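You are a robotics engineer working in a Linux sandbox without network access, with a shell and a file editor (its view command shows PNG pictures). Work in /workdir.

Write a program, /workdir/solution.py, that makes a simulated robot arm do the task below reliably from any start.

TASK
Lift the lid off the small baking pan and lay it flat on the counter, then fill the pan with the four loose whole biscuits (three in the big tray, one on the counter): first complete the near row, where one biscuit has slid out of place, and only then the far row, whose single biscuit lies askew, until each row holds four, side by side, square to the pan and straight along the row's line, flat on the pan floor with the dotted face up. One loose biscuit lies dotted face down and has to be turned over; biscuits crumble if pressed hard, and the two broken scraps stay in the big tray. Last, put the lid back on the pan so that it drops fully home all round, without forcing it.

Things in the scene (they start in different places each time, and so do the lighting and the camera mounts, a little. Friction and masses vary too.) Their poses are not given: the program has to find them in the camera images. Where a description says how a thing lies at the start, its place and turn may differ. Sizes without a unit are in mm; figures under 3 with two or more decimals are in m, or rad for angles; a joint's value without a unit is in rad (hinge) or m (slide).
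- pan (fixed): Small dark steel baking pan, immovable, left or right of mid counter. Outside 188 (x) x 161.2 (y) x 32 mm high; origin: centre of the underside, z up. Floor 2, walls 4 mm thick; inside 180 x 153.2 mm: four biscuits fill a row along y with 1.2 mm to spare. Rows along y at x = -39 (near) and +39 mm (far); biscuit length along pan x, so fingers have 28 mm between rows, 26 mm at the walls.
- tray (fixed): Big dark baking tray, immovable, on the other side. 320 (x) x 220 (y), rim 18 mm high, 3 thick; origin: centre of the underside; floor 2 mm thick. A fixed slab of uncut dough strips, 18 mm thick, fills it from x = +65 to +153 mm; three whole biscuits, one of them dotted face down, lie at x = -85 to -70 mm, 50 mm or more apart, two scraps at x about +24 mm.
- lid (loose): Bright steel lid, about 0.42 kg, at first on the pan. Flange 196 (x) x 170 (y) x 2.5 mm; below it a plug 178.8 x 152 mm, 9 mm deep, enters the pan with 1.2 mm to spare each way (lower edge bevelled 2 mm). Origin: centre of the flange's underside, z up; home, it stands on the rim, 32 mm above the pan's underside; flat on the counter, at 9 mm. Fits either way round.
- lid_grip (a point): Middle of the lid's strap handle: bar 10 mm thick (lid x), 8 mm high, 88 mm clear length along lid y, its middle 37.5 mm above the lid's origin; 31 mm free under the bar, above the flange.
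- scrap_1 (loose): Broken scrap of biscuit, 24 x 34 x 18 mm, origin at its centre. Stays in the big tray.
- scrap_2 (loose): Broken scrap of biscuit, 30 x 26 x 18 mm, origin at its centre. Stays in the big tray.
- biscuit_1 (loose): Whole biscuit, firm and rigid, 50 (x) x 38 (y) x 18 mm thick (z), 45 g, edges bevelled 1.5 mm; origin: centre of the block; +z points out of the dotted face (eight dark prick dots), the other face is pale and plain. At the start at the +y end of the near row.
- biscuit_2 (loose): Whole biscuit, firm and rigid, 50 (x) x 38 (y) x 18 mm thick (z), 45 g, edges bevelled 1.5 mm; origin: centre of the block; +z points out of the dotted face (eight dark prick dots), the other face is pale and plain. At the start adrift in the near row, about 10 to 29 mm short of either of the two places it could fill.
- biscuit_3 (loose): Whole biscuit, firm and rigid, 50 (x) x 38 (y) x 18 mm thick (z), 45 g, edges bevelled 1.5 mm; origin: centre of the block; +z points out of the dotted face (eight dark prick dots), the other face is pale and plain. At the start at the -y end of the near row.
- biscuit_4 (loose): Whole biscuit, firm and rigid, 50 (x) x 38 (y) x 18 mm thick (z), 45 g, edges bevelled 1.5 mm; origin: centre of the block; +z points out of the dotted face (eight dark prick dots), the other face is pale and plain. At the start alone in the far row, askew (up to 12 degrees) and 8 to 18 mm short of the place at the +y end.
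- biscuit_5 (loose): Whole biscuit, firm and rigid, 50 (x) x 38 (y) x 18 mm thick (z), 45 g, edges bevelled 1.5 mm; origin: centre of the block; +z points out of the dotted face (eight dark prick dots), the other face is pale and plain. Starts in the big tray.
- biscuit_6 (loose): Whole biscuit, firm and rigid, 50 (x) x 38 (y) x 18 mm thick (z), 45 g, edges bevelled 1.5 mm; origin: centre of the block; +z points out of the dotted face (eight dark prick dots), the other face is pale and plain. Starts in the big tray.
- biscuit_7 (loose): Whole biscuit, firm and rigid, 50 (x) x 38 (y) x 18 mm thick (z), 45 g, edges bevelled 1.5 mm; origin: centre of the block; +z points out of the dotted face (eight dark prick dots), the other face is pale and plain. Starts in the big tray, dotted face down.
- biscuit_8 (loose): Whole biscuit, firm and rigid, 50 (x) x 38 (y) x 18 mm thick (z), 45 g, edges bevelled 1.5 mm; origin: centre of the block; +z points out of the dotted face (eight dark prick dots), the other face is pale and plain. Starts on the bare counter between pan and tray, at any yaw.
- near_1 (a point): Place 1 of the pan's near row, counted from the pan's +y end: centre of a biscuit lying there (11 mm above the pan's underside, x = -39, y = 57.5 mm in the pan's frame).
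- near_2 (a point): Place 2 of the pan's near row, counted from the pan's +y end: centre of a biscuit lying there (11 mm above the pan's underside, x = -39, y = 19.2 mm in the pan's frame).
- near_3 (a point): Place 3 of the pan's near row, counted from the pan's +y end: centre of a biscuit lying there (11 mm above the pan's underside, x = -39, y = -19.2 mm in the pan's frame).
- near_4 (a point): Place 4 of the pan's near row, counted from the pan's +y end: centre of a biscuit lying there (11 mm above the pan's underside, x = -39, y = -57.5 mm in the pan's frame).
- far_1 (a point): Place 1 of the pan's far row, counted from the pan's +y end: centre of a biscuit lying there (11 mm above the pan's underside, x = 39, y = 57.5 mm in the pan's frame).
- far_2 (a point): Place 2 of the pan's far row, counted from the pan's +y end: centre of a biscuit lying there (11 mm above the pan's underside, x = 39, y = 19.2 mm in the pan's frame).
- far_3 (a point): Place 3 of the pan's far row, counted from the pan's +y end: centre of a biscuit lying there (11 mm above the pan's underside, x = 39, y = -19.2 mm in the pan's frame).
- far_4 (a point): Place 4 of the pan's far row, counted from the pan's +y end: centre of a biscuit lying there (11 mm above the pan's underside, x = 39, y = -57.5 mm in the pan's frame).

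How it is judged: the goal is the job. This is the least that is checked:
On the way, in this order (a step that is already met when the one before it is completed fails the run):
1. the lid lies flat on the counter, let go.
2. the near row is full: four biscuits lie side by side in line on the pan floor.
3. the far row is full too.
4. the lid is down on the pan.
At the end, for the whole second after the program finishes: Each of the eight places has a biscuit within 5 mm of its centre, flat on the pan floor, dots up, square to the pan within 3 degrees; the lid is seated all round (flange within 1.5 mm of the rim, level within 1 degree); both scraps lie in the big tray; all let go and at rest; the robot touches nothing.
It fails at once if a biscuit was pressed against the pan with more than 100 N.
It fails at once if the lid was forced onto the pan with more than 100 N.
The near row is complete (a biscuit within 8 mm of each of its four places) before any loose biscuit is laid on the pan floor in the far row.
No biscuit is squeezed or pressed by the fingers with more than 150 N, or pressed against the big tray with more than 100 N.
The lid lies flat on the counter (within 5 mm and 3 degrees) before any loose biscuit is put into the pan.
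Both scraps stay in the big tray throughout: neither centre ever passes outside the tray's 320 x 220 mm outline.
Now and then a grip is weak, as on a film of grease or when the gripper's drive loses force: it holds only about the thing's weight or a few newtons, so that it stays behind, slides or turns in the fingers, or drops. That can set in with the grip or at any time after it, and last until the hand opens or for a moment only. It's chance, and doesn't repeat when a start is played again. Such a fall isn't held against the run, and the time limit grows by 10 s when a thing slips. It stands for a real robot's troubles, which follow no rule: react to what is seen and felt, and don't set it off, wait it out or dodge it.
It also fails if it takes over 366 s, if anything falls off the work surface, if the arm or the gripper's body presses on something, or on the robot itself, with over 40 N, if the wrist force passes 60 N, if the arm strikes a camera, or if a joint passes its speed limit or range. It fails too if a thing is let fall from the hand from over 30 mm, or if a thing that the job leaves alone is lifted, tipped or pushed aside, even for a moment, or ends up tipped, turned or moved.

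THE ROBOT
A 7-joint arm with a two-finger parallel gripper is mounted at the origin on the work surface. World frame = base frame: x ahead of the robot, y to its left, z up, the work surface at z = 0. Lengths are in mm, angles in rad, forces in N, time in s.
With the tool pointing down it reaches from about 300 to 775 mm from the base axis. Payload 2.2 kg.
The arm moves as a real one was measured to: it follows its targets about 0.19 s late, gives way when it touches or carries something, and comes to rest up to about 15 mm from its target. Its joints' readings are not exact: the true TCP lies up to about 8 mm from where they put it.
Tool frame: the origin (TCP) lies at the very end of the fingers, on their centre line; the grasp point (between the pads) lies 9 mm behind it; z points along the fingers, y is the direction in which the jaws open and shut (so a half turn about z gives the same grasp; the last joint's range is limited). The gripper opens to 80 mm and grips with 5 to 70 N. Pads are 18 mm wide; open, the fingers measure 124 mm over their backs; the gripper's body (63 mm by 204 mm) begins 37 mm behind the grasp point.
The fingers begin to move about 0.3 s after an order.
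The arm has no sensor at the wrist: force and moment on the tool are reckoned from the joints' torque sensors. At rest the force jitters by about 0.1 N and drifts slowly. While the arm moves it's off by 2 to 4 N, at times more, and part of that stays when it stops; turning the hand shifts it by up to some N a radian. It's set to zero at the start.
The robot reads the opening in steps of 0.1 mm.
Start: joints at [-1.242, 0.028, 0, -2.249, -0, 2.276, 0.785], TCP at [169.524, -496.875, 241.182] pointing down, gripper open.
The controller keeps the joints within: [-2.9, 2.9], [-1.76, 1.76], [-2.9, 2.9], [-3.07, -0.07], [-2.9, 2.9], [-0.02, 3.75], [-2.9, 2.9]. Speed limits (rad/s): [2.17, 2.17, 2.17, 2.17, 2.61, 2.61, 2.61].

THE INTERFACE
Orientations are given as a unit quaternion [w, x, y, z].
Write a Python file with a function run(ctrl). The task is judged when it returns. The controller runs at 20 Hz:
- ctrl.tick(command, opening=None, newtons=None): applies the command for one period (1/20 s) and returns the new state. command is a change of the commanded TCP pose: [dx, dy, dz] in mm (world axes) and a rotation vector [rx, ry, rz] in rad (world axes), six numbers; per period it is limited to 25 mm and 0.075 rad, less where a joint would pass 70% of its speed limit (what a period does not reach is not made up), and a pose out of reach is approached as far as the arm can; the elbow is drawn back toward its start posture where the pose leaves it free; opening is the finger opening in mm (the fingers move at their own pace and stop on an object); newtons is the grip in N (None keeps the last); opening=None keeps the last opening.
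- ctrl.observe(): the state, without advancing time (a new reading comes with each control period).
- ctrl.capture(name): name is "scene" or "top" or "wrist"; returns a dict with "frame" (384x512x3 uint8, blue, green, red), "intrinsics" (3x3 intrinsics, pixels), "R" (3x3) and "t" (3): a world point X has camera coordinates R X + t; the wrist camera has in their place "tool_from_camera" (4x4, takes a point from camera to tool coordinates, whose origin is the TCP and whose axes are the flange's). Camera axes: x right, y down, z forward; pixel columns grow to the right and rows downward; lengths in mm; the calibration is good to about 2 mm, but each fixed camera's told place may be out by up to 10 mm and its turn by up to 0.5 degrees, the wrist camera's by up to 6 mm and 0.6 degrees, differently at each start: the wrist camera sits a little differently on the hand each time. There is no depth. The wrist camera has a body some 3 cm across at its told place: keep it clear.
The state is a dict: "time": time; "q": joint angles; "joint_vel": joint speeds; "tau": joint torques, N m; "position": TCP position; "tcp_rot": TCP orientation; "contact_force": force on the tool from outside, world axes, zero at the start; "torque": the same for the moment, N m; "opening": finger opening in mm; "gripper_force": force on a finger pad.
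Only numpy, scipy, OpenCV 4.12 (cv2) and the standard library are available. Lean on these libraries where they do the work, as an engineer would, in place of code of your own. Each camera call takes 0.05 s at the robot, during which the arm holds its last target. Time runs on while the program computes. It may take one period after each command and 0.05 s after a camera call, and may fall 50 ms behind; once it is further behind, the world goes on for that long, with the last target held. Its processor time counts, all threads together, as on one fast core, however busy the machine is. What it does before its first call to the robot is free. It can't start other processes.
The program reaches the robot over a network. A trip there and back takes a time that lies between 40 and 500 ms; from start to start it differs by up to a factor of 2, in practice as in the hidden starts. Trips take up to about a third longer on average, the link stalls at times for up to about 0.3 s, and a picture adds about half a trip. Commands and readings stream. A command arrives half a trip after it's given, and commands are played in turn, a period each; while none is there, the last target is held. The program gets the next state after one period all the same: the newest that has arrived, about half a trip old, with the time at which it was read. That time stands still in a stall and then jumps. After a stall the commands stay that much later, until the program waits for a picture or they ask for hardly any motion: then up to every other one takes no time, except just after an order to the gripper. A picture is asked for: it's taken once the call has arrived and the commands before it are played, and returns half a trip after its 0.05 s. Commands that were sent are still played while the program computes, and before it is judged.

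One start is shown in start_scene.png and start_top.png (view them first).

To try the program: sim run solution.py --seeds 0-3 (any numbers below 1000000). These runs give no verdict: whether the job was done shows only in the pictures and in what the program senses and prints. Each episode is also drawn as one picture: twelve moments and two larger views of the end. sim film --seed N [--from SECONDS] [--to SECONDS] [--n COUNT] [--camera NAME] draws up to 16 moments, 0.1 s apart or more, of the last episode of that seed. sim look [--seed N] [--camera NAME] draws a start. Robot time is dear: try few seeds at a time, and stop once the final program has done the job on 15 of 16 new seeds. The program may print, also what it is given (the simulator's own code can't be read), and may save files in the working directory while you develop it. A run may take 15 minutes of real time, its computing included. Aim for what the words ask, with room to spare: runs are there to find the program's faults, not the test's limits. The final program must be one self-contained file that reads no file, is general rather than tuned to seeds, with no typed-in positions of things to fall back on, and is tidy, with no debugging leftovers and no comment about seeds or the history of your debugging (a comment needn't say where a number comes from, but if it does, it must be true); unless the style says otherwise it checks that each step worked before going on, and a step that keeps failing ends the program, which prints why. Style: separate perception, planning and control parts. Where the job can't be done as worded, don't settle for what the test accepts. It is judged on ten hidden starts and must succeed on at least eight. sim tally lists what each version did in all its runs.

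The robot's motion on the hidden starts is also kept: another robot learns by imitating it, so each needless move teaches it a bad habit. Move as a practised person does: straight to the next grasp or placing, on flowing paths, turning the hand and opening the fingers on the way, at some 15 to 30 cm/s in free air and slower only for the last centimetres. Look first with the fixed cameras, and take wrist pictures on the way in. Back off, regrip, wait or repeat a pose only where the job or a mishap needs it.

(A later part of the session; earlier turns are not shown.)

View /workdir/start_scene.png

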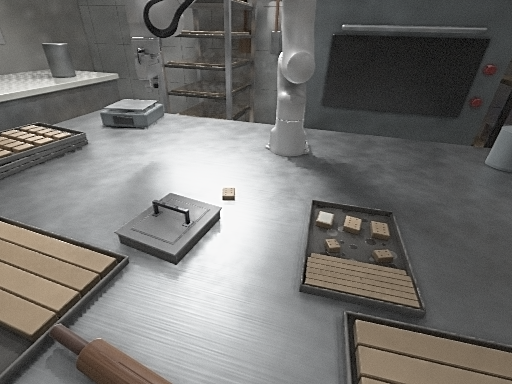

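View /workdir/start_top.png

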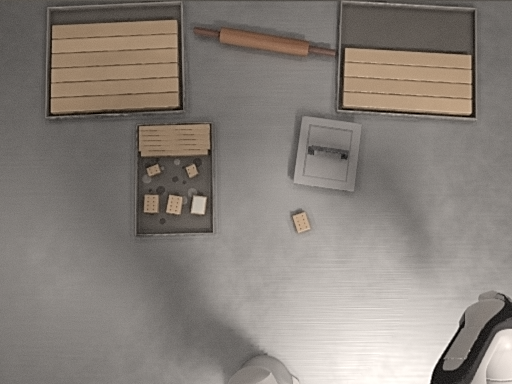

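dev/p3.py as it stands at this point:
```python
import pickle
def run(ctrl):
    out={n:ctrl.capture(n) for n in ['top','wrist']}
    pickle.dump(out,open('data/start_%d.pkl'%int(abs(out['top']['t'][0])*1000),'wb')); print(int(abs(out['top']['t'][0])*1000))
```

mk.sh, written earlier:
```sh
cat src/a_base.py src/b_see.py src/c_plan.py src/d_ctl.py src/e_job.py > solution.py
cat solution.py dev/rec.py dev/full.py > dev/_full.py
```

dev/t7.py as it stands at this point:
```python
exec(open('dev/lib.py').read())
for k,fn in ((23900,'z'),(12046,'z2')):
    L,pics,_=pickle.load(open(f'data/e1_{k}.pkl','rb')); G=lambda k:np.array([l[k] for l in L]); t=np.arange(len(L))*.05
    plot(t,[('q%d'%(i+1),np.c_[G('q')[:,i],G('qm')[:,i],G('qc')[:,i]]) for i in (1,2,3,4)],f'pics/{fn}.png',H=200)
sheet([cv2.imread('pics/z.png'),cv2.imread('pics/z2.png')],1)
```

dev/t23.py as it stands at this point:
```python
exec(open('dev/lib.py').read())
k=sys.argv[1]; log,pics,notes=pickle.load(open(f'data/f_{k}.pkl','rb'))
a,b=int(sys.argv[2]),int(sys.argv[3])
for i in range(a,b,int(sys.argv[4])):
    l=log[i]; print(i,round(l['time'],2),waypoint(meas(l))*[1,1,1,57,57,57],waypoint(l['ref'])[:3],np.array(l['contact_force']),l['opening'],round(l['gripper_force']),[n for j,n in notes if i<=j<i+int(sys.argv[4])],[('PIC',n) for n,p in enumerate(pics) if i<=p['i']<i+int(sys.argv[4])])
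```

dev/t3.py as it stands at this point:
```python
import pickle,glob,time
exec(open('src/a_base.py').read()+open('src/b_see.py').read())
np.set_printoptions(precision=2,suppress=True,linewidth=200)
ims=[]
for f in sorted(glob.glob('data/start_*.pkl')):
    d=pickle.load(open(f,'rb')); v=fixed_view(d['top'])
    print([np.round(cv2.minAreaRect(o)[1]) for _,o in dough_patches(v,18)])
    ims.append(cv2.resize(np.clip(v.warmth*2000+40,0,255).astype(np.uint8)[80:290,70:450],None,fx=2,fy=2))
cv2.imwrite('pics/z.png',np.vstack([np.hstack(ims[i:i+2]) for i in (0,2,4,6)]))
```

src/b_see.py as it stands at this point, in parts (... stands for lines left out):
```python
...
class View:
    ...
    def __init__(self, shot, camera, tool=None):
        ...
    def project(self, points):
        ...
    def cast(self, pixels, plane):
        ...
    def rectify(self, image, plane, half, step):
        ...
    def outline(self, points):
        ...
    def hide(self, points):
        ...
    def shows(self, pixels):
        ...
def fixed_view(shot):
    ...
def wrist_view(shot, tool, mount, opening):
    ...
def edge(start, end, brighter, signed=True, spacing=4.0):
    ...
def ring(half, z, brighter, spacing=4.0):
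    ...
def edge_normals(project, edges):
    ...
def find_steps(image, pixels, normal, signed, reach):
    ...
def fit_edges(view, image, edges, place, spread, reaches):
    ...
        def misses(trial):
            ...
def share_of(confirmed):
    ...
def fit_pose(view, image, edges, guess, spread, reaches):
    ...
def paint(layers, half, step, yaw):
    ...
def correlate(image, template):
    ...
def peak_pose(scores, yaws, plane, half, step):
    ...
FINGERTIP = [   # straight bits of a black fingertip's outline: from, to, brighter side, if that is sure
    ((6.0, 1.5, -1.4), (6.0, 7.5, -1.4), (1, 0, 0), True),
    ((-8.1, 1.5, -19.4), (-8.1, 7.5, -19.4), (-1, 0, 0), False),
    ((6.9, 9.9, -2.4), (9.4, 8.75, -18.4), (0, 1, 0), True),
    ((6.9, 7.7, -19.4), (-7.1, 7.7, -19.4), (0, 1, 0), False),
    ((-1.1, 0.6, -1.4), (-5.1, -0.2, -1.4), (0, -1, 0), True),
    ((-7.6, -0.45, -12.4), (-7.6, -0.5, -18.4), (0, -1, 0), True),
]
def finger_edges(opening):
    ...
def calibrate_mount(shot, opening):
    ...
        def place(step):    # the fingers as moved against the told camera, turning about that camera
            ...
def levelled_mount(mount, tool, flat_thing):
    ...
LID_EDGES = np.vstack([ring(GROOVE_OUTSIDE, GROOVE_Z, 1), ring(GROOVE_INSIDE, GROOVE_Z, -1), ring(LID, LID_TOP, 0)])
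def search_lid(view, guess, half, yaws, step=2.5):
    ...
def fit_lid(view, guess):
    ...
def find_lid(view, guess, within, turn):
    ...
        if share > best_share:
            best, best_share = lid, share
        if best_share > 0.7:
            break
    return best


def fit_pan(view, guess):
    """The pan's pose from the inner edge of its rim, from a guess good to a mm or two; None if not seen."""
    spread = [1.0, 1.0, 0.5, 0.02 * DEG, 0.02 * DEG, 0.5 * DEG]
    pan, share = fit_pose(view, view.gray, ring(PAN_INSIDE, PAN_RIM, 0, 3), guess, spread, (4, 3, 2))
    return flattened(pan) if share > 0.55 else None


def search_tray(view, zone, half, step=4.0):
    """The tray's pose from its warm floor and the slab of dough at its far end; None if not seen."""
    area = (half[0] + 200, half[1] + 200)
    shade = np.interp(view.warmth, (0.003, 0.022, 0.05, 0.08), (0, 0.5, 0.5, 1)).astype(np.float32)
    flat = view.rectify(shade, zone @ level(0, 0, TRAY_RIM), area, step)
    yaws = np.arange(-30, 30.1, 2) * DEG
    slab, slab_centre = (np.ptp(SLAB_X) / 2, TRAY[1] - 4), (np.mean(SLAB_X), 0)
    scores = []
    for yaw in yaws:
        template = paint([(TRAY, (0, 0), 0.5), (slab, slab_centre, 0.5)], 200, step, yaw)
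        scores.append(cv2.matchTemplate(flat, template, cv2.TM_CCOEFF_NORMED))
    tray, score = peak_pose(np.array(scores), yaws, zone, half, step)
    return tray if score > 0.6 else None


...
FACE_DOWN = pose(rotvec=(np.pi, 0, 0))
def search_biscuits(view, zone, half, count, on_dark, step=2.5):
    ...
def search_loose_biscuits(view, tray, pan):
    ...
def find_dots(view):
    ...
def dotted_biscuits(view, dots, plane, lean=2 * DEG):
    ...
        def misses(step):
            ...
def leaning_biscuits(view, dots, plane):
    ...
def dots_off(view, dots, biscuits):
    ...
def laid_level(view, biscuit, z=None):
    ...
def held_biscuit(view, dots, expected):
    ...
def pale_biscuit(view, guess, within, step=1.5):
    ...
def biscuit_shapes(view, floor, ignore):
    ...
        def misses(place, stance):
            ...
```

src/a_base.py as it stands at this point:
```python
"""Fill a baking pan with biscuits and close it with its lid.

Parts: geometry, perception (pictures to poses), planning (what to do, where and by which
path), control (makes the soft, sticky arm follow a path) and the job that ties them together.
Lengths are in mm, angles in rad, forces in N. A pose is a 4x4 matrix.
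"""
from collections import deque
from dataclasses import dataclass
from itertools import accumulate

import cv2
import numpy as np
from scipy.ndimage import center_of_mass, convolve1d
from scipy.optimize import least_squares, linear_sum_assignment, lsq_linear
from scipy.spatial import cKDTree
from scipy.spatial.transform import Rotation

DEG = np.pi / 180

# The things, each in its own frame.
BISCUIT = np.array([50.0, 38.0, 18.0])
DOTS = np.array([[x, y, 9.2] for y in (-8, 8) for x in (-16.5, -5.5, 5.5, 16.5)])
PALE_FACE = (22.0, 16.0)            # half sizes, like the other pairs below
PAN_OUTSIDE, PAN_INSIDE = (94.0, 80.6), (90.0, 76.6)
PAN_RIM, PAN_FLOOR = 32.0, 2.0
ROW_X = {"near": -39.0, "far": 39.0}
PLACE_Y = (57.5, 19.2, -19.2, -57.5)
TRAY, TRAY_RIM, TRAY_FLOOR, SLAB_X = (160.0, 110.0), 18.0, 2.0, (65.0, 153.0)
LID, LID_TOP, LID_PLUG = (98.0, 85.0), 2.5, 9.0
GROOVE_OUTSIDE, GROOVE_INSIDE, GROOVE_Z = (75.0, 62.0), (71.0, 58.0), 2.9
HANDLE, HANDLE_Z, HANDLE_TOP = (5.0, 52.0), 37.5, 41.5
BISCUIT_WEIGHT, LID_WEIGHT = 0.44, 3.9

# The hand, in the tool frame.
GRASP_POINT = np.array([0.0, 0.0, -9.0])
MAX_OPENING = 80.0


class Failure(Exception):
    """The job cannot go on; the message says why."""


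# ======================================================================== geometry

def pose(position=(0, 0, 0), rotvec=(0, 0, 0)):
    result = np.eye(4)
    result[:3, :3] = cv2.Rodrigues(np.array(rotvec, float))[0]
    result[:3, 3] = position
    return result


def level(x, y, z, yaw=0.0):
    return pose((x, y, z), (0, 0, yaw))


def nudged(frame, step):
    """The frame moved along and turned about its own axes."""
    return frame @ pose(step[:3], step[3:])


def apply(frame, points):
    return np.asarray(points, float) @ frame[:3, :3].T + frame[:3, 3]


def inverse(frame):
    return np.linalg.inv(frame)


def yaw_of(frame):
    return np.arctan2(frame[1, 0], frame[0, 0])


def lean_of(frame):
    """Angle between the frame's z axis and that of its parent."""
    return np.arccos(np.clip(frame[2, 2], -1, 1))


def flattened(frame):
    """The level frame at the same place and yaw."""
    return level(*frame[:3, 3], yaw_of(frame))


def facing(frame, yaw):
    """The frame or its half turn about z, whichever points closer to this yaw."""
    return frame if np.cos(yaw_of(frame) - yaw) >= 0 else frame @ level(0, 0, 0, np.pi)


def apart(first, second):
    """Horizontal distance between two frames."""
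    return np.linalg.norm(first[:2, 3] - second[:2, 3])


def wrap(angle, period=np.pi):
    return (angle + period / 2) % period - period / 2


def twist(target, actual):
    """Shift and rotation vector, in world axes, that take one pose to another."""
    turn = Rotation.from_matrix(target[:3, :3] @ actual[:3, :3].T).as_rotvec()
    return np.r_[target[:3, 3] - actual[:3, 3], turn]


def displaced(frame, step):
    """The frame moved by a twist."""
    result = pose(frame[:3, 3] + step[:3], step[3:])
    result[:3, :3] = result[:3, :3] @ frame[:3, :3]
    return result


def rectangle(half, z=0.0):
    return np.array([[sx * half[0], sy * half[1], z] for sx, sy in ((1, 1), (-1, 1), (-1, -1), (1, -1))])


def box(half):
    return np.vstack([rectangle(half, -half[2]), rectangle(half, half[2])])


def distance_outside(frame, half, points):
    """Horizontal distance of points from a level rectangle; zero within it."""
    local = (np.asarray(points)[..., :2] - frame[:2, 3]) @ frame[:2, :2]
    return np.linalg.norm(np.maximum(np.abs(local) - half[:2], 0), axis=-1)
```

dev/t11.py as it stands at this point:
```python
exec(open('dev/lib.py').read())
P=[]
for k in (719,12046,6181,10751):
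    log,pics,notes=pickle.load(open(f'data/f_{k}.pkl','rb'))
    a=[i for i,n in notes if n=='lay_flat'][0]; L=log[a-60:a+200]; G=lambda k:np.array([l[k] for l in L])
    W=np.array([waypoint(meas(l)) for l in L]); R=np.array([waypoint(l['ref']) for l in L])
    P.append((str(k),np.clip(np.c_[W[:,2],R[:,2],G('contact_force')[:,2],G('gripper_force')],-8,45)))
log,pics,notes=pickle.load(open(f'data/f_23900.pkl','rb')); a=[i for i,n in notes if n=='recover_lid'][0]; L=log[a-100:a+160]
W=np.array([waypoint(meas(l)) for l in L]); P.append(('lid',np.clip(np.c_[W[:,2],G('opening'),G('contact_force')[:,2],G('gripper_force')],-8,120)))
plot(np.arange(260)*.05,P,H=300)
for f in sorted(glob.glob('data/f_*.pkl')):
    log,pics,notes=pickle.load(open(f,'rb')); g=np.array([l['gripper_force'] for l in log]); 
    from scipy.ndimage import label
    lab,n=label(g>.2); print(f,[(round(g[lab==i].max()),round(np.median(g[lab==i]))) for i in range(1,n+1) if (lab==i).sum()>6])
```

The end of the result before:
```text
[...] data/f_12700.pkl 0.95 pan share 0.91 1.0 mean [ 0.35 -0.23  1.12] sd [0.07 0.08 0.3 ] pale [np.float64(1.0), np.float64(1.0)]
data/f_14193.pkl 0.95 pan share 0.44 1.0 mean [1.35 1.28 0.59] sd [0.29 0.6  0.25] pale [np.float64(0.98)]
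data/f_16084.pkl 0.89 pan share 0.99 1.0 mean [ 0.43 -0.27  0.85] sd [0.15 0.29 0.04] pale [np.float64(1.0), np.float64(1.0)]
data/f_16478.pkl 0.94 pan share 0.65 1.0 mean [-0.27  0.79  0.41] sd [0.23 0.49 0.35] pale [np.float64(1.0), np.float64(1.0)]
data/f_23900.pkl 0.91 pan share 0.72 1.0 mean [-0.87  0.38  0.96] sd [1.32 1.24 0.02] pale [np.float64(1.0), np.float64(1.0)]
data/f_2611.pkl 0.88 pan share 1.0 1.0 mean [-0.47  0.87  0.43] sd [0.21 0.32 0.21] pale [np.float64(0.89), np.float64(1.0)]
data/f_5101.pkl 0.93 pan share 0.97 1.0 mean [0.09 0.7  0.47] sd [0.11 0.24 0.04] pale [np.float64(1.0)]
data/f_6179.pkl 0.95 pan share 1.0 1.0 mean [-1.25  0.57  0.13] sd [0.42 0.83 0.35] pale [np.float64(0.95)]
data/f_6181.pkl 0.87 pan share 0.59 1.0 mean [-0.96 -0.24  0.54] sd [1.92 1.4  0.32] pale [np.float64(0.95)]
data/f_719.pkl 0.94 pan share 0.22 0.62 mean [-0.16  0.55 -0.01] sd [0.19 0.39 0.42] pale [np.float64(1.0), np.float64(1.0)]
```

```bash
cd /workdir && cat > dev/t26.py <<'E'
exec(open('dev/lib.py').read())
ims=[]
for k in sys.argv[1:]:
    log,pics,notes=pickle.load(open(f'data/f_{k}.pkl','rb'))
    mount,_=calibrate_mount(pics[1],80.0)
    def V(p,m): return wrist_view(p,meas(p['after']),m,p['after']['opening'])
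    top=fixed_view(pics[0]); rough,_=search_lid(top, level(530,0,PAN_RIM), (180, 440), np.arange(-30, 30.1, 4) * DEG)
    v=V(pics[2],mount); lid=find_lid(v,rough,40,6*DEG); m=levelled_mount(mount,v.tool,lid)
    lid,s0=fit_lid(V(pics[2],m),flattened(lid)); pan=flattened(lid)@level(0,0,-32); print(k); worst=(9,None)
    for p in pics[3:]:
        v=V(p,m); w=waypoint(v.tool)
        if np.linalg.norm(w[:3]-over(pan,-5,-28,110)[:3])<8:
            E=ring(PAN_INSIDE, PAN_RIM, 0, 3)
            st,c=fit_edges(v,v.gray,E,lambda s:nudged(pan,s),[1.0, 1.0, 0.5, 0.02 * DEG, 0.02 * DEG, 0.5 * DEG],(4,3,2)); q=nudged(pan,st)
            sides=[share_of(c[(E[:,3:5]@d)>.5]) for d in ((-1,0),(0,-1),(1,0),(0,1))]
            B=[laid_level(v,b,pan[2,3]+11) for b in dotted_biscuits(v,find_dots(v),pan@level(0,0,20.2))]
            b=min(B,key=lambda b:apart(b,pan@level(-39,-57,0)))
            print('  ',st[:3],round(st[5]*57,2),np.array(sides),'b3',(inverse(pan)@b)[:2,3],round(np.linalg.norm(kinematics(p['after']['q'])[1][:3]@p['after']['joint_vel'])*1e3,1))
            if np.mean(sides)<worst[0]:
                im=cv2.resize(np.clip(p['frame']*1.6,0,255).astype(np.uint8),None,fx=2,fy=2,interpolation=cv2.INTER_CUBIC)
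                for u in v.project(apply(q,E[::3,:3])): cv2.circle(im,tuple(np.round((u+.5)*2-.5).astype(int)),1,(0,0,255),-1)
                worst=(np.mean(sides),im)
    ims.append(worst[1][:640,150:1024])
sheet(ims,2)
E
python3 dev/t26.py 10751 6181 23900 719
```

View /workdir/pics/z.png

```text
10751
   [1.17 0.76 0.02] 0.64 [0.4  0.47 0.12 0.5 ] b3 [-42.55 -54.65] 9.1
   [-1.99 -0.18  0.84] -0.66 [0.67 1.   0.53 1.  ] b3 [-40.99 -54.36] 1.0
   [0.23 0.42 0.1 ] -0.69 [0.67 0.59 0.03 1.  ] b3 [-45.31 -54.  ] 25.8
   [-2.36 -0.37  0.68] -0.63 [0.67 1.   0.41 1.  ] b3 [-41.33 -54.34] 1.0
6181
   [ 0.96 -1.64  0.22] -0.41 [0.98 0.27 0.94 0.92] b3 [-44.98 -59.53] 25.8
   [-2.88  1.15  0.87] -0.32 [1. 1. 1. 1.] b3 [-42.61 -56.84] 0.6
23900
   [ 0.45 -0.85  0.95] -0.48 [0.98 0.47 1.   0.98] b3 [-45.25 -58.83] 23.3
   [-2.18  1.62  0.98] -0.32 [1. 1. 1. 1.] b3 [-41.88 -56.41] 0.9
719
   [ 0.03  0.94 -0.43] -0.39 [0.62 0.55 1.   0.69] b3 [-43.64 -50.58] 23.3
   [-0.35  0.16  0.41] -0.41 [0.31 1.   0.08 1.  ] b3 [-39.61 -55.67] 0.9
```

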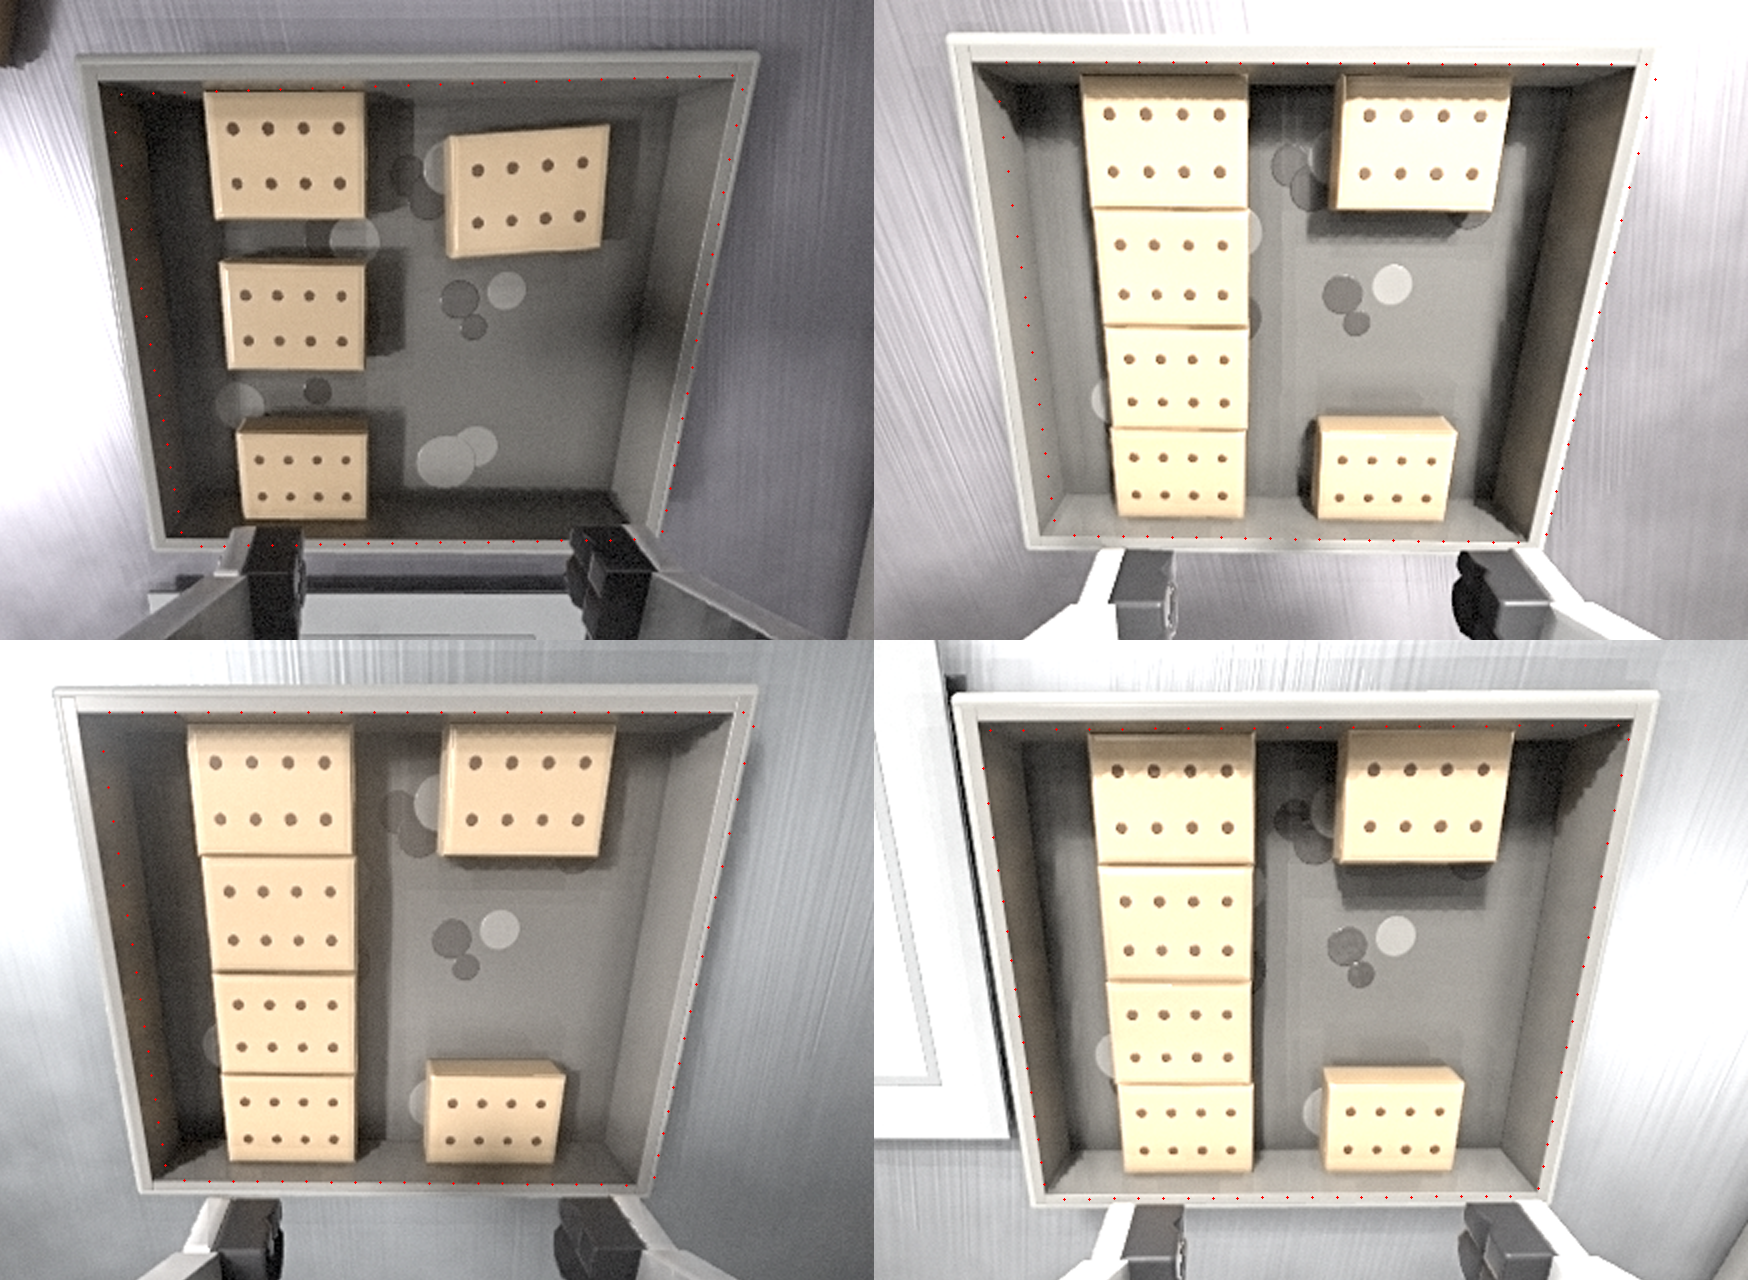

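```bash
cd /workdir && cat > dev/p3.py <<'E'
exec(open('dev/ed.py').read())
rep('src/b_see.py','def fit_pan(','def search_tray','''def fit_pan(view, guess):
    """The pan's pose from the inner edge of its rim, from a guess good to a few mm; None if not seen."""
    edges, spread = ring(PAN_INSIDE, PAN_RIM, 0, 3), [1.5, 1.5, 0.5, 0.02 * DEG, 0.02 * DEG, 0.5 * DEG]
    best, best_share = None, 0.55
    for x, y in sorted(product((0, -2.5, 2.5), repeat=2), key=np.linalg.norm):
        pan, share = fit_pose(view, view.gray, edges, guess @ level(x, y, 0), spread, (4, 3, 2))
        if share > best_share:
            best, best_share = flattened(pan), share
        if best_share > 0.85:
            break
    return best


''')
sub('src/a_base.py',("import accumulate","import accumulate, product"))
E
python3 dev/p3.py
cat > dev/t27.py <<'E'
exec(open('dev/lib.py').read())
rng=np.random.default_rng(0)
for f in sorted(glob.glob('data/f_*.pkl')):
    log,pics,notes=pickle.load(open(f,'rb'))
    mount,_=calibrate_mount(pics[1],80.0)
    sp=lambda p:np.linalg.norm(kinematics(p['after']['q'])[1][:3]@p['after']['joint_vel'])*1e3
    pics=pics[:2]+[p for p in pics[2:] if sp(p)<6]
    def V(p,m): return wrist_view(p,meas(p['after']),m,p['after']['opening'])
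    top=fixed_view(pics[0]); rough,_=search_lid(top, level(530,0,PAN_RIM), (180, 440), np.arange(-30, 30.1, 4) * DEG)
    v=V(pics[2],mount); lid=find_lid(v,rough,40,6*DEG); m=levelled_mount(mount,v.tool,lid)
    lid,s0=fit_lid(V(pics[2],m),flattened(lid)); pan=flattened(lid)@level(0,0,-32); out=[];miss=0;t=time.process_time();n=0
    for p in pics[3:]:
        v=V(p,m); w=waypoint(v.tool)
        if np.linalg.norm(w[:2]-over(pan,-5,-28,110)[:2])<18 and w[2]>95 and p['after']['opening']>50:
            B=[laid_level(v,b,pan[2,3]+11) for b in dotted_biscuits(v,find_dots(v),pan@level(0,0,20.2))]
            b=min(B,key=lambda b:apart(b,pan@level(-39,-57,0)))
            for _ in range(4):
                q=fit_pan(v,pan@level(*rng.uniform(-3,3,2),0,rng.normal()*.3*DEG)); n+=1
                if q is None: miss+=1
                else: out.append(np.r_[(inverse(pan)@q)[:3,3],(inverse(q)@b)[:2,3]])
    out=np.array(out); print(f,n,miss,'mean',out.mean(0),'ptp',np.ptp(out,axis=0))
E
OMP_NUM_THREADS=1 python3 dev/t27.py
```

```text
data/f_10751.pkl 20 0 mean [ -0.33  -0.1    0.57 -38.42 -57.79] ptp [0.95 0.28 1.39 0.2  0.92]
data/f_12046.pkl 20 0 mean [ -0.16   0.09   0.21 -38.55 -57.97] ptp [0.62 0.32 0.17 0.11 0.2 ]
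data/f_12700.pkl 32 0 mean [  0.35  -0.23   1.12 -39.29 -58.08] ptp [0.24 0.27 0.97 0.23 0.76]
data/f_14193.pkl 32 0 mean [ -0.16   0.1    0.21 -38.5  -57.86] ptp [0.4  0.46 0.77 0.11 0.5 ]
data/f_16084.pkl 28 0 mean [  0.38  -0.18   0.86 -39.29 -58.18] ptp [0.26 0.44 0.07 0.09 0.04]
data/f_16478.pkl 28 0 mean [ -0.51  -0.1    0.32 -39.32 -57.9 ] ptp [0.29 0.13 0.27 0.16 0.28]
data/f_23900.pkl 16 0 mean [ -0.34  -0.17   0.22 -39.25 -57.84] ptp [0.56 0.19 0.07 0.09 0.16]
data/f_2611.pkl 32 0 mean [ -0.58  -0.24  -0.11 -38.78 -57.52] ptp [2.71 8.48 4.77 2.43 8.8 ]
data/f_5101.pkl 32 0 mean [  0.06   0.62   0.47 -38.68 -57.89] ptp [0.24 0.24 0.13 0.04 0.16]
data/f_6179.pkl 32 0 mean [ -0.57  -0.21  -0.06 -39.02 -57.66] ptp [0.81 0.87 0.79 0.19 0.41]
data/f_6181.pkl 16 0 mean [ -0.32   0.07   0.54 -39.3  -58.14] ptp [2.31 3.88 3.97 2.13 3.53]
data/f_719.pkl 12 0 mean [ -0.51   0.08   0.28 -38.59 -58.18] ptp [0.52 0.61 0.3  0.09 0.17]
```

```bash
cd /workdir && cat > dev/t28.py <<'E'
exec(open('dev/lib.py').read())
def fp(view,guess,sign,zs,outer):
    edges, spread = ring(PAN_INSIDE, PAN_RIM, sign, 3), [1.5, 1.5, zs, 0.02 * DEG, 0.02 * DEG, 0.5 * DEG]
    if outer: edges=np.vstack([edges,ring(PAN_OUTSIDE,PAN_RIM,0,outer)])
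    best, best_share = None, 0.5
    for x, y in sorted(product((0, -2.5, 2.5), repeat=2), key=np.linalg.norm):
        pan, share = fit_pose(view, view.gray, edges, guess @ level(x, y, 0), spread, (4, 3, 2))
        if share > best_share: best, best_share = flattened(pan), share
        if best_share > 0.85: break
    return best,best_share
D=[]
for f in sorted(glob.glob('data/f_*.pkl')):
    log,pics,notes=pickle.load(open(f,'rb'))
    mount,_=calibrate_mount(pics[1],80.0)
    sp=lambda p:np.linalg.norm(kinematics(p['after']['q'])[1][:3]@p['after']['joint_vel'])*1e3
    pics=pics[:2]+[p for p in pics[2:] if sp(p)<6]
    def V(p,m): return wrist_view(p,meas(p['after']),m,p['after']['opening'])
    top=fixed_view(pics[0]); rough,_=search_lid(top, level(530,0,PAN_RIM), (180, 440), np.arange(-30, 30.1, 4) * DEG)
    v=V(pics[2],mount); lid=find_lid(v,rough,40,6*DEG); m=levelled_mount(mount,v.tool,lid)
    lid,s0=fit_lid(V(pics[2],m),flattened(lid)); pan=flattened(lid)@level(0,0,-32)
    for p in pics[3:]:
        v=V(p,m); w=waypoint(v.tool)
        if np.linalg.norm(w[:2]-over(pan,-5,-28,110)[:2])<18 and w[2]>95 and p['after']['opening']>50: D.append((v,pan))
for cfg in ((0,.5,0),(0,.1,0),(1,.5,0),(1,.1,0),(0,.1,6)):
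  for amp in (1,3):
    rng=np.random.default_rng(0); out=[];miss=0;S=[]
    for v,pan in D:
        for _ in range(2):
            q,s=fp(v,pan@level(*rng.uniform(-amp,amp,2),0,rng.normal()*.3*DEG),*cfg); S.append(s)
            if q is None: miss+=1
            else: out.append((inverse(pan)@q)[:3,3])
    out=np.array(out); print(cfg,amp,len(S),'miss',miss,'bad',(np.abs(out[:,:2]).max(1)>1.4).sum(),'mean',out.mean(0),'sd',out.std(0),'share',np.percentile(S,[0,5,25,50]))
E
OMP_NUM_THREADS=1 python3 dev/t28.py
```

```text
(0, 0.5, 0) 1 150 miss 0 bad 0 mean [-0.2  -0.03  0.36] sd [0.39 0.29 0.44] share [0.92 0.97 1.   1.  ]
(0, 0.5, 0) 3 150 miss 0 bad 5 mean [-0.16  0.03  0.44] sd [0.41 0.75 0.65] share [0.85 0.94 0.99 1.  ]
(0, 0.1, 0) 1 150 miss 0 bad 0 mean [-0.2  -0.03  0.34] sd [0.39 0.29 0.42] share [0.92 0.98 1.   1.  ]
(0, 0.1, 0) 3 150 miss 0 bad 3 mean [-0.19 -0.07  0.34] sd [0.39 0.78 0.41] share [0.86 0.94 0.99 1.  ]
(1, 0.5, 0) 1 150 miss 0 bad 0 mean [-0.2  -0.03  0.36] sd [0.39 0.29 0.44] share [0.94 0.97 1.   1.  ]
(1, 0.5, 0) 3 150 miss 0 bad 3 mean [-0.16  0.04  0.44] sd [0.41 0.5  0.65] share [0.93 0.96 0.99 1.  ]
(1, 0.1, 0) 1 150 miss 0 bad 0 mean [-0.2  -0.03  0.33] sd [0.39 0.29 0.42] share [0.94 0.98 1.   1.  ]
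(1, 0.1, 0) 3 150 miss 0 bad 0 mean [-0.2  -0.03  0.33] sd [0.39 0.29 0.42] share [0.93 0.97 1.   1.  ]
(0, 0.1, 6) 1 150 miss 0 bad 0 mean [-0.18 -0.01  0.44] sd [0.4  0.29 0.42] share [0.76 0.82 0.87 0.91]
(0, 0.1, 6) 3 150 miss 0 bad 0 mean [-0.18 -0.01  0.45] sd [0.4  0.29 0.42] share [0.75 0.82 0.87 0.9 ]
```

```bash
cd /workdir && python3 - <<'E'
exec(open('dev/ed.py').read())
sub('src/b_see.py',("ring(PAN_INSIDE, PAN_RIM, 0, 3), [1.5, 1.5, 0.5,","ring(PAN_INSIDE, PAN_RIM, 1, 3), [1.5, 1.5, 0.1,"),("from the inner edge of its rim,","from the inner edge of its bright rim,"))
E
sh dev/mk.sh; sim run dev/_full.py --seeds 100 | cut -c1-260;  sim run dev/_full.py --seeds 104-106 | cut -c1-260
```

```text
seed 100: ran (121.72 s, 1.56 s of it while the program computed)
  peaks (forces smoothed over 0.04 s; joint_speed as a share of its limit): {'wrist_N': 7.79, 'joint_speed': 0.64}
  printed:
       INJECT grip 1 at 7.7 [ 456.76 -323.8    98.92]
       9.0 s  lid: dropped, looking for it again
      18.1 s  the lid lies on the counter
       20.2 pan [ 462.19 -285.47    3.69   13.79] (-39.3 57.3 11.0 0.1) (-38.7 1.3 11.0 0.2) (-38.5 -57.8 11.0 0.1) (38.1 48.8 11.0 -2.4)
       25.4 pan [ 461.79 -285.22    3.05   13.8 ] (-39.2 57.4 11.0 0.0) (-39.6 19.2 11.0 0.1) (-38.5 -57.7 11.0 -0.2) (38.1 48.8 11.0 -2.2)
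       seen [512.4   -1.14  12.58 -45.2   -0.7    1.38] guess off [3.26 4.08 0.15]
       INJECT grip 4 at 30.9 [ 461.18 -191.08   71.05]
      32.1 s  biscuit: dropped, looking for it again
       33.8 pan [ 462.15 -285.4     3.61   13.78] (-39.2 57.2 11.0 0.1) (-11.1 32.5 29.3 -12.8) (-39.6 19.2 11.0 0.1) (-38.5 -57.8 11.0 0.0) (38.1 48.8 11.0 -2.3)
       gap True [ 0.12  0.25  0.88 -0.    0.03  0.02] held [  0.52  -0.09  -4.43  89.91   0.09 179.76]
       41.9 pan [ 462.1  -285.42    3.69   13.79] (-39.2 57.3 11.0 -0.1) (-39.6 19.1 11.0 -0.5) (-38.6 -19.5 11.0 -0.1) (-38.5 -57.7 11.0 0.0) (38.1 48.8 11.0 -2.6)
      41.9 s  the near row is full
       47.4 pan [ 462.14 -285.43    3.71   13.82] (-39.2 57.3 11.0 0.1) (-39.6 19.0 11.0 -0.3) (-38.6 -19.5 11.0 -0.3) (-38.5 -57.7 11.0 0.3) (38.4 57.3 11.0 -0.1)
       seen [ 502.11  246.45   15.01 -177.88    0.82   -0.76] guess off [3.81 5.31 0.58]
       INJECT grip 7 at 52.6 [502.12 245.95  42.19]
      54.0 s  biscuit: dropped, looking for it again
       seen [498.09 225.65  14.8   -9.85  -1.25   0.92] guess off [-1.62  2.17 -0.85]
       68.1 pan [ 462.2  -285.34    3.76   13.8 ] (-39.1 57.2 11.0 0.1) (-39.7 19.0 11.0 -0.2) (-38.6 -19.5 11.0 -0.1) (-38.5 -57.8 11.0 0.1) (38.4 57.3 11.0 -0.1) (39.7 -57.8 11.0 -0.1)
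       seen [507.82 318.28  15.19 179.47   1.    -1.01] guess off [4.64 7.31 0.76]
       80.8 pan [ 462.42 -284.97    3.76   13.83] (-39.2 57.2 11.0 0.1) (-39.6 19.0 11.0 -0.3) (-38.6 -19.5 11.0 -0.2) (-38.5 -57.7 11.0 0.2) (38.3 57.4 11.0 -0.1) (40.2 19.3 11.0 0.0) (39.7 -57.8 11.0 -0.0)
       seen [491.69 177.94  14.23 -23.23   0.   180.  ] guess off [ 5.58  3.61 -0.2 ]
       down [468.8  -53.66  16.84  15.32  -0.15 -90.34]
       down [469.54 -41.6    9.46  12.26  -0.14   0.86]
       seen [473.22 -37.41  12.59  11.43  -0.56   0.48] guess off [3.68 4.19 3.12]
       gap True [0.02 0.15 1.28 0.01 0.   0.04] held [   0.16   -0.13   -5.1    90.04    0.09 -179.63]
       109.8 pan [ 462.09 -285.45    3.73   13.83] (-39.1 57.3 11.0 -0.2) (-39.6 19.0 11.0 -0.5) (-38.6 -19.5 11.0 -0.2) (-38.5 -57.8 11.0 -0.1) (38.3 57.3 11.0 -0.1) (40.2 19.3 11.0 0.1) (39.5 -19.6 11.0 -0.1) (39.7 -57.8 11.0 -0.1)
     109.8 s  the far row is full
       gap True [ 0.34 -0.02  0.98  0.03  0.05 -0.03] held [ -1.33  -0.03  28.02  89.97   0.07 179.81]
       seat [ 0.01 -0.21 31.92 -0.04  0.    0.04]
     120.0 s  the lid is home
    saved 14193
seed 100 drawn, picture: /workdir/pics/film_70_100.png
1 run
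seed 104: ran (102.36 s, 0.88 s of it while the program computed)
  peaks (forces smoothed over 0.04 s; joint_speed as a share of its limit): {'wrist_N': 10.65, 'joint_speed': 0.63}
  printed:
       9.3 s  the lid lies on the counter
       11.3 pan [ 525.44 -157.72    3.83   -3.3 ] (-38.7 57.3 11.0 0.0) (-38.4 6.1 11.0 -0.2) (-39.0 -57.5 11.0 -0.1) (38.4 45.1 11.0 4.5)
       16.6 pan [ 525.38 -157.7     3.87   -3.29] (-38.6 57.3 11.0 0.1) (-38.7 6.8 11.0 -0.2) (-38.9 -57.5 11.0 0.2) (38.4 45.1 11.0 4.6)
       21.8 pan [ 525.4  -157.69    3.88   -3.27] (-38.7 57.6 11.0 0.1) (-39.7 19.5 11.0 -0.1) (-39.0 -57.5 11.0 0.3) (38.4 45.1 11.0 4.6)
       seen [542.85  71.2   13.13 -37.74  -0.14   0.98] guess off [2.6  3.03 0.98]
       gap True [ 0.09  0.16  0.3  -0.    0.02  0.01] held [  -0.59    0.02   -4.29   90.1     0.04 -179.01]
       32.4 pan [ 525.34 -157.65    3.89   -3.29] (-38.7 57.5 11.0 0.1) (-39.7 19.5 11.0 -0.0) (-38.8 -18.9 11.0 -0.1) (-38.9 -57.5 11.0 0.2) (38.4 45.0 11.0 4.5)
      32.4 s  the near row is full
       38.0 pan [ 525.38 -157.68    3.9    -3.25] (-38.7 57.6 11.0 0.0) (-39.7 19.5 11.0 -0.0) (-38.8 -18.9 11.0 -0.1) (-39.0 -57.5 11.0 0.0) (38.3 57.5 11.0 -0.0)
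       seen [503.49 250.31  15.08 -16.85  -0.94   1.07] guess off [6.75 8.68 0.93]
       49.5 pan [ 525.39 -157.7     3.9    -3.31] (-38.7 57.5 11.0 0.1) (-39.7 19.5 11.0 0.1) (-38.7 -19.0 11.0 -0.4) (-38.9 -57.5 11.0 0.2) (38.3 57.5 11.0 -0.1) (39.2 -57.5 11.0 -0.1)
       seen [502.36 320.42  15.24  10.17  -0.29   0.77] guess off [5.72 8.61 1.1 ]
       61.5 pan [ 525.49 -157.34    3.95   -3.23] (-38.7 57.6 11.0 0.0) (-39.7 19.5 11.0 0.0) (-38.8 -18.9 11.0 -0.1) (-39.0 -57.5 11.0 -0.1) (38.3 57.6 11.0 0.0) (39.5 19.5 11.0 -0.1) (39.2 -57.5 11.0 -0.0)
       seen [502.54 180.9   14.59   2.84   0.   180.  ] guess off [5.69 9.46 0.44]
       down [ 333.85 -254.15   17.99  -29.78   -0.03  -90.01]
       down [ 342.2  -246.02    8.8   149.13   -0.01   -0.6 ]
       seen [ 347.97 -244.47   12.28  148.01   -0.14   -0.33] guess off [5.78 1.55 3.49]
       gap True [ 0.02  0.06 -0.06  0.01  0.02  0.  ] held [  -0.24    0.02   -5.14   89.86    0.   -179.82]
       90.4 pan [ 525.4  -157.67    3.9    -3.29] (-38.7 57.6 11.0 0.1) (-39.7 19.5 11.0 0.1) (-38.8 -18.9 11.0 -0.2) (-38.9 -57.5 11.0 -0.1) (38.3 57.6 11.0 -0.1) (39.5 19.5 11.0 -0.1) (39.2 -18.9 11.0 -0.1) (39.2 -57.6 11.0 0.0)
      90.4 s  the far row is full
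       gap True [ 0.84 -0.24 -0.01 -0.04  0.01 -0.01] held [ -0.45   0.06  27.96  89.94   0.05 179.96]
       seat [ 0.54 -0.21 31.87 -0.14  0.05  0.03]
     100.5 s  the lid is home
    saved 7233
seed 105: ran (108.43 s, 0.68 s of it while the program computed)
  peaks (forces smoothed over 0.04 s; joint_speed as a share of its limit): {'wrist_N': 6.12, 'joint_speed': 0.62}
  printed:
       9.6 s  the lid lies on the counter
       11.9 pan [ 545.21 -270.02    3.92    1.32] (-39.4 57.3 11.0 -0.0) (-39.7 -4.7 11.0 0.0) (-39.2 -57.9 11.0 0.2) (39.0 46.5 11.0 6.9)
       17.4 pan [ 545.11 -270.01    3.96    1.31] (-39.4 57.3 11.0 -0.1) (-39.6 -19.7 11.0 0.1) (-39.1 -58.0 11.0 0.2) (39.0 46.5 11.0 6.9)
       seen [542.39 -93.38  13.23 -61.38  -0.21   1.13] guess off [2.33 2.56 0.76]
       gap True [-0.1   0.17  0.44  0.02  0.04  0.01] held [  -1.07   -0.11   -4.23   89.81    0.02 -178.97]
       28.4 pan [ 544.85 -269.86    3.34    1.33] (-39.3 57.3 11.0 -0.0) (-39.2 18.3 11.0 -0.1) (-39.5 -19.8 11.0 -0.1) (-39.1 -58.0 11.0 0.0) (39.0 46.5 11.0 6.9)
      28.4 s  the near row is full
       34.0 pan [ 545.14 -270.07    3.99    1.35] (-39.3 57.3 11.0 -0.0) (-39.2 18.3 11.0 -0.2) (-39.5 -19.8 11.0 -0.0) (-39.2 -58.0 11.0 -0.2) (37.3 57.5 11.0 -0.1)
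       seen [441.55 284.47  14.56  -6.    -0.83   1.34] guess off [-0.5   5.41  0.08]
       46.9 pan [ 545.11 -270.09    4.04    1.35] (-39.3 57.3 11.0 0.0) (-39.2 18.3 11.0 -0.3) (-39.5 -19.8 11.0 -0.1) (-39.2 -58.0 11.0 -0.2) (37.2 57.4 11.0 0.1) (39.0 -57.9 11.0 -0.2)
       seen [ 436.68  348.58   14.77 -170.86    0.72   -0.46] guess off [-0.38  7.02  0.3 ]
      53.2 s  biscuit: dropped, looking for it again
       seen [ 437.84  349.64   14.71 -170.57    0.95   -0.48] guess off [-0.55 -0.23 -0.51]
       65.7 pan [ 545.36 -269.41    4.02    1.4 ] (-39.3 57.3 11.0 -0.0) (-39.2 18.3 11.0 -0.2) (-39.5 -19.8 11.0 -0.2) (-39.2 -58.0 11.0 0.1) (37.3 57.5 11.0 0.0) (39.2 19.4 11.0 -0.1) (39.0 -57.9 11.0 0.0)
       seen [438.6  415.34  15.69   5.48   0.   180.  ] guess off [1.54 6.28 1.21]
       down [510.44 -32.84  18.1    0.2   -0.26 -90.05]
       down [516.19 -20.92   5.22 179.25   0.13  -1.07]
       seen [520.12 -19.05  12.71  -0.75  -0.23   0.42] guess off [3.94 1.87 7.49]
       gap True [ 0.02  0.19  0.63 -0.06  0.02  0.  ] held [  -0.08   -0.11   -4.82   89.87    0.   -179.74]
       96.4 pan [ 545.3  -269.66    3.97    1.38] (-39.3 57.3 11.0 -0.0) (-39.3 18.2 11.0 -0.1) (-39.5 -19.9 11.0 -0.1) (-39.2 -58.1 11.0 0.2) (37.3 57.4 11.0 -0.1) (39.3 19.3 11.0 -0.1) (39.3 -19.8 11.0 0.1) (39.0 -58.0 11.0 -0.2)
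      96.4 s  the far row is full
       gap True [ 0.42 -0.51  0.94  0.    0.06  0.07] held [ -0.79   0.19  28.06  89.83   0.14 179.8 ]
       seat [-0.   -0.86 32.23 -0.04  0.15 -0.23]
     106.6 s  the lid is home
    saved 25211
seed 106: ran (104.46 s, 0.62 s of it while the program computed)
  peaks (forces smoothed over 0.04 s; joint_speed as a share of its limit): {'wrist_N': 13.96, 'joint_speed': 0.59}
  printed:
      10.2 s  the lid lies on the counter
       12.4 pan [554.09 244.85   3.98 -11.21] (-39.5 57.3 11.0 0.0) (-38.1 -6.9 11.0 -2.0) (-38.8 -57.8 11.0 0.1) (38.9 40.2 11.0 -1.9)
       17.5 pan [554.06 244.81   3.99 -11.22] (-39.5 57.3 11.0 -0.0) (-37.9 -19.6 11.0 -0.2) (-38.8 -57.8 11.0 -0.2) (38.9 40.3 11.0 -1.9)
       seen [528.6  -85.75  13.02 145.02  -0.08  -0.21] guess off [-0.02 -0.12  0.77]
       gap True [ 0.27  0.57  0.24  0.03  0.07 -0.03] held [  -0.81    0.13   -4.68   90.     -0.   -179.85]
       29.0 pan [554.07 244.86   3.98 -11.2 ] (-39.5 57.3 11.0 -0.1) (-38.0 18.4 11.0 -0.2) (-37.9 -19.7 11.0 -0.1) (-38.9 -57.8 11.0 -0.2) (38.9 40.2 11.0 -1.9)
      29.0 s  the near row is full
       34.5 pan [554.11 244.86   4.01 -11.21] (-39.5 57.3 11.0 0.0) (-38.0 18.4 11.0 -0.3) (-37.9 -19.7 11.0 -0.1) (-38.9 -57.8 11.0 -0.2) (40.2 41.8 11.0 -0.5)
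       39.9 pan [554.1  244.85   4.   -11.23] (-39.5 57.3 11.0 0.1) (-37.9 18.4 11.0 -0.1) (-37.9 -19.7 11.0 -0.1) (-38.8 -57.8 11.0 -0.2) (40.2 57.4 11.0 -0.2)
       seen [ 400.55 -234.64   14.81  174.87   -0.44    0.19] guess off [-0.07 -4.01  0.56]
       51.5 pan [554.27 244.37   3.91 -11.26] (-39.5 57.3 11.0 -0.0) (-37.9 18.4 11.0 -0.3) (-37.9 -19.7 11.0 -0.1) (-38.8 -57.8 11.0 -0.3) (40.2 57.3 11.0 -0.1) (39.9 -58.0 11.0 -0.4)
       seen [ 404.51 -291.94   14.98    7.11    0.68   -0.42] guess off [-1.11 -6.31  0.73]
       63.7 pan [554.11 244.84   4.   -11.21] (-39.4 57.3 11.0 -0.1) (-37.9 18.4 11.0 -0.2) (-37.9 -19.6 11.0 -0.2) (-38.8 -57.8 11.0 -0.2) (40.2 57.4 11.0 -0.1) (39.7 19.2 11.0 -0.1) (39.9 -57.9 11.0 -0.1)
       seen [ 411.86 -361.65   14.56   18.83    0.    180.  ] guess off [-1.25 -1.02  0.31]
       down [491.83 -15.    18.47 -14.81  -0.19 -90.  ]
       down [499.74  -6.76   9.03 -16.38  -0.     0.19]
       seen [503.38  -3.5   12.8  161.94  -0.12   0.04] guess off [3.65 3.27 3.77]
       gap True [ 0.36 -0.18  1.08 -0.03  0.03 -0.04] held [  0.04   0.12  -4.96  90.15   0.02 179.83]
       92.5 pan [554.09 244.86   3.98 -11.22] (-39.5 57.3 11.0 -0.0) (-37.9 18.4 11.0 -0.1) (-37.8 -19.7 11.0 -0.3) (-38.8 -57.8 11.0 -0.3) (40.2 57.4 11.0 -0.1) (39.7 19.3 11.0 -0.2) (39.7 -19.7 11.0 0.1) (39.9 -58.0 11.0 -0.0)
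      92.5 s  the far row is full
       gap True [-0.27  0.42  0.44  0.01  0.02 -0.05] held [   0.33    0.06   27.4    90.22   -0.24 -179.94]
       seat [-0.33 -0.18 32.1  -0.06  0.05 -0.02]
     102.7 s  the lid is home
    saved 20586
seed 104 drawn, picture: /workdir/pics/film_73_104.png
seed 105 drawn, picture: /workdir/pics/film_73_105.png
seed 106 drawn, picture: /workdir/pics/film_73_106.png
3 run
```

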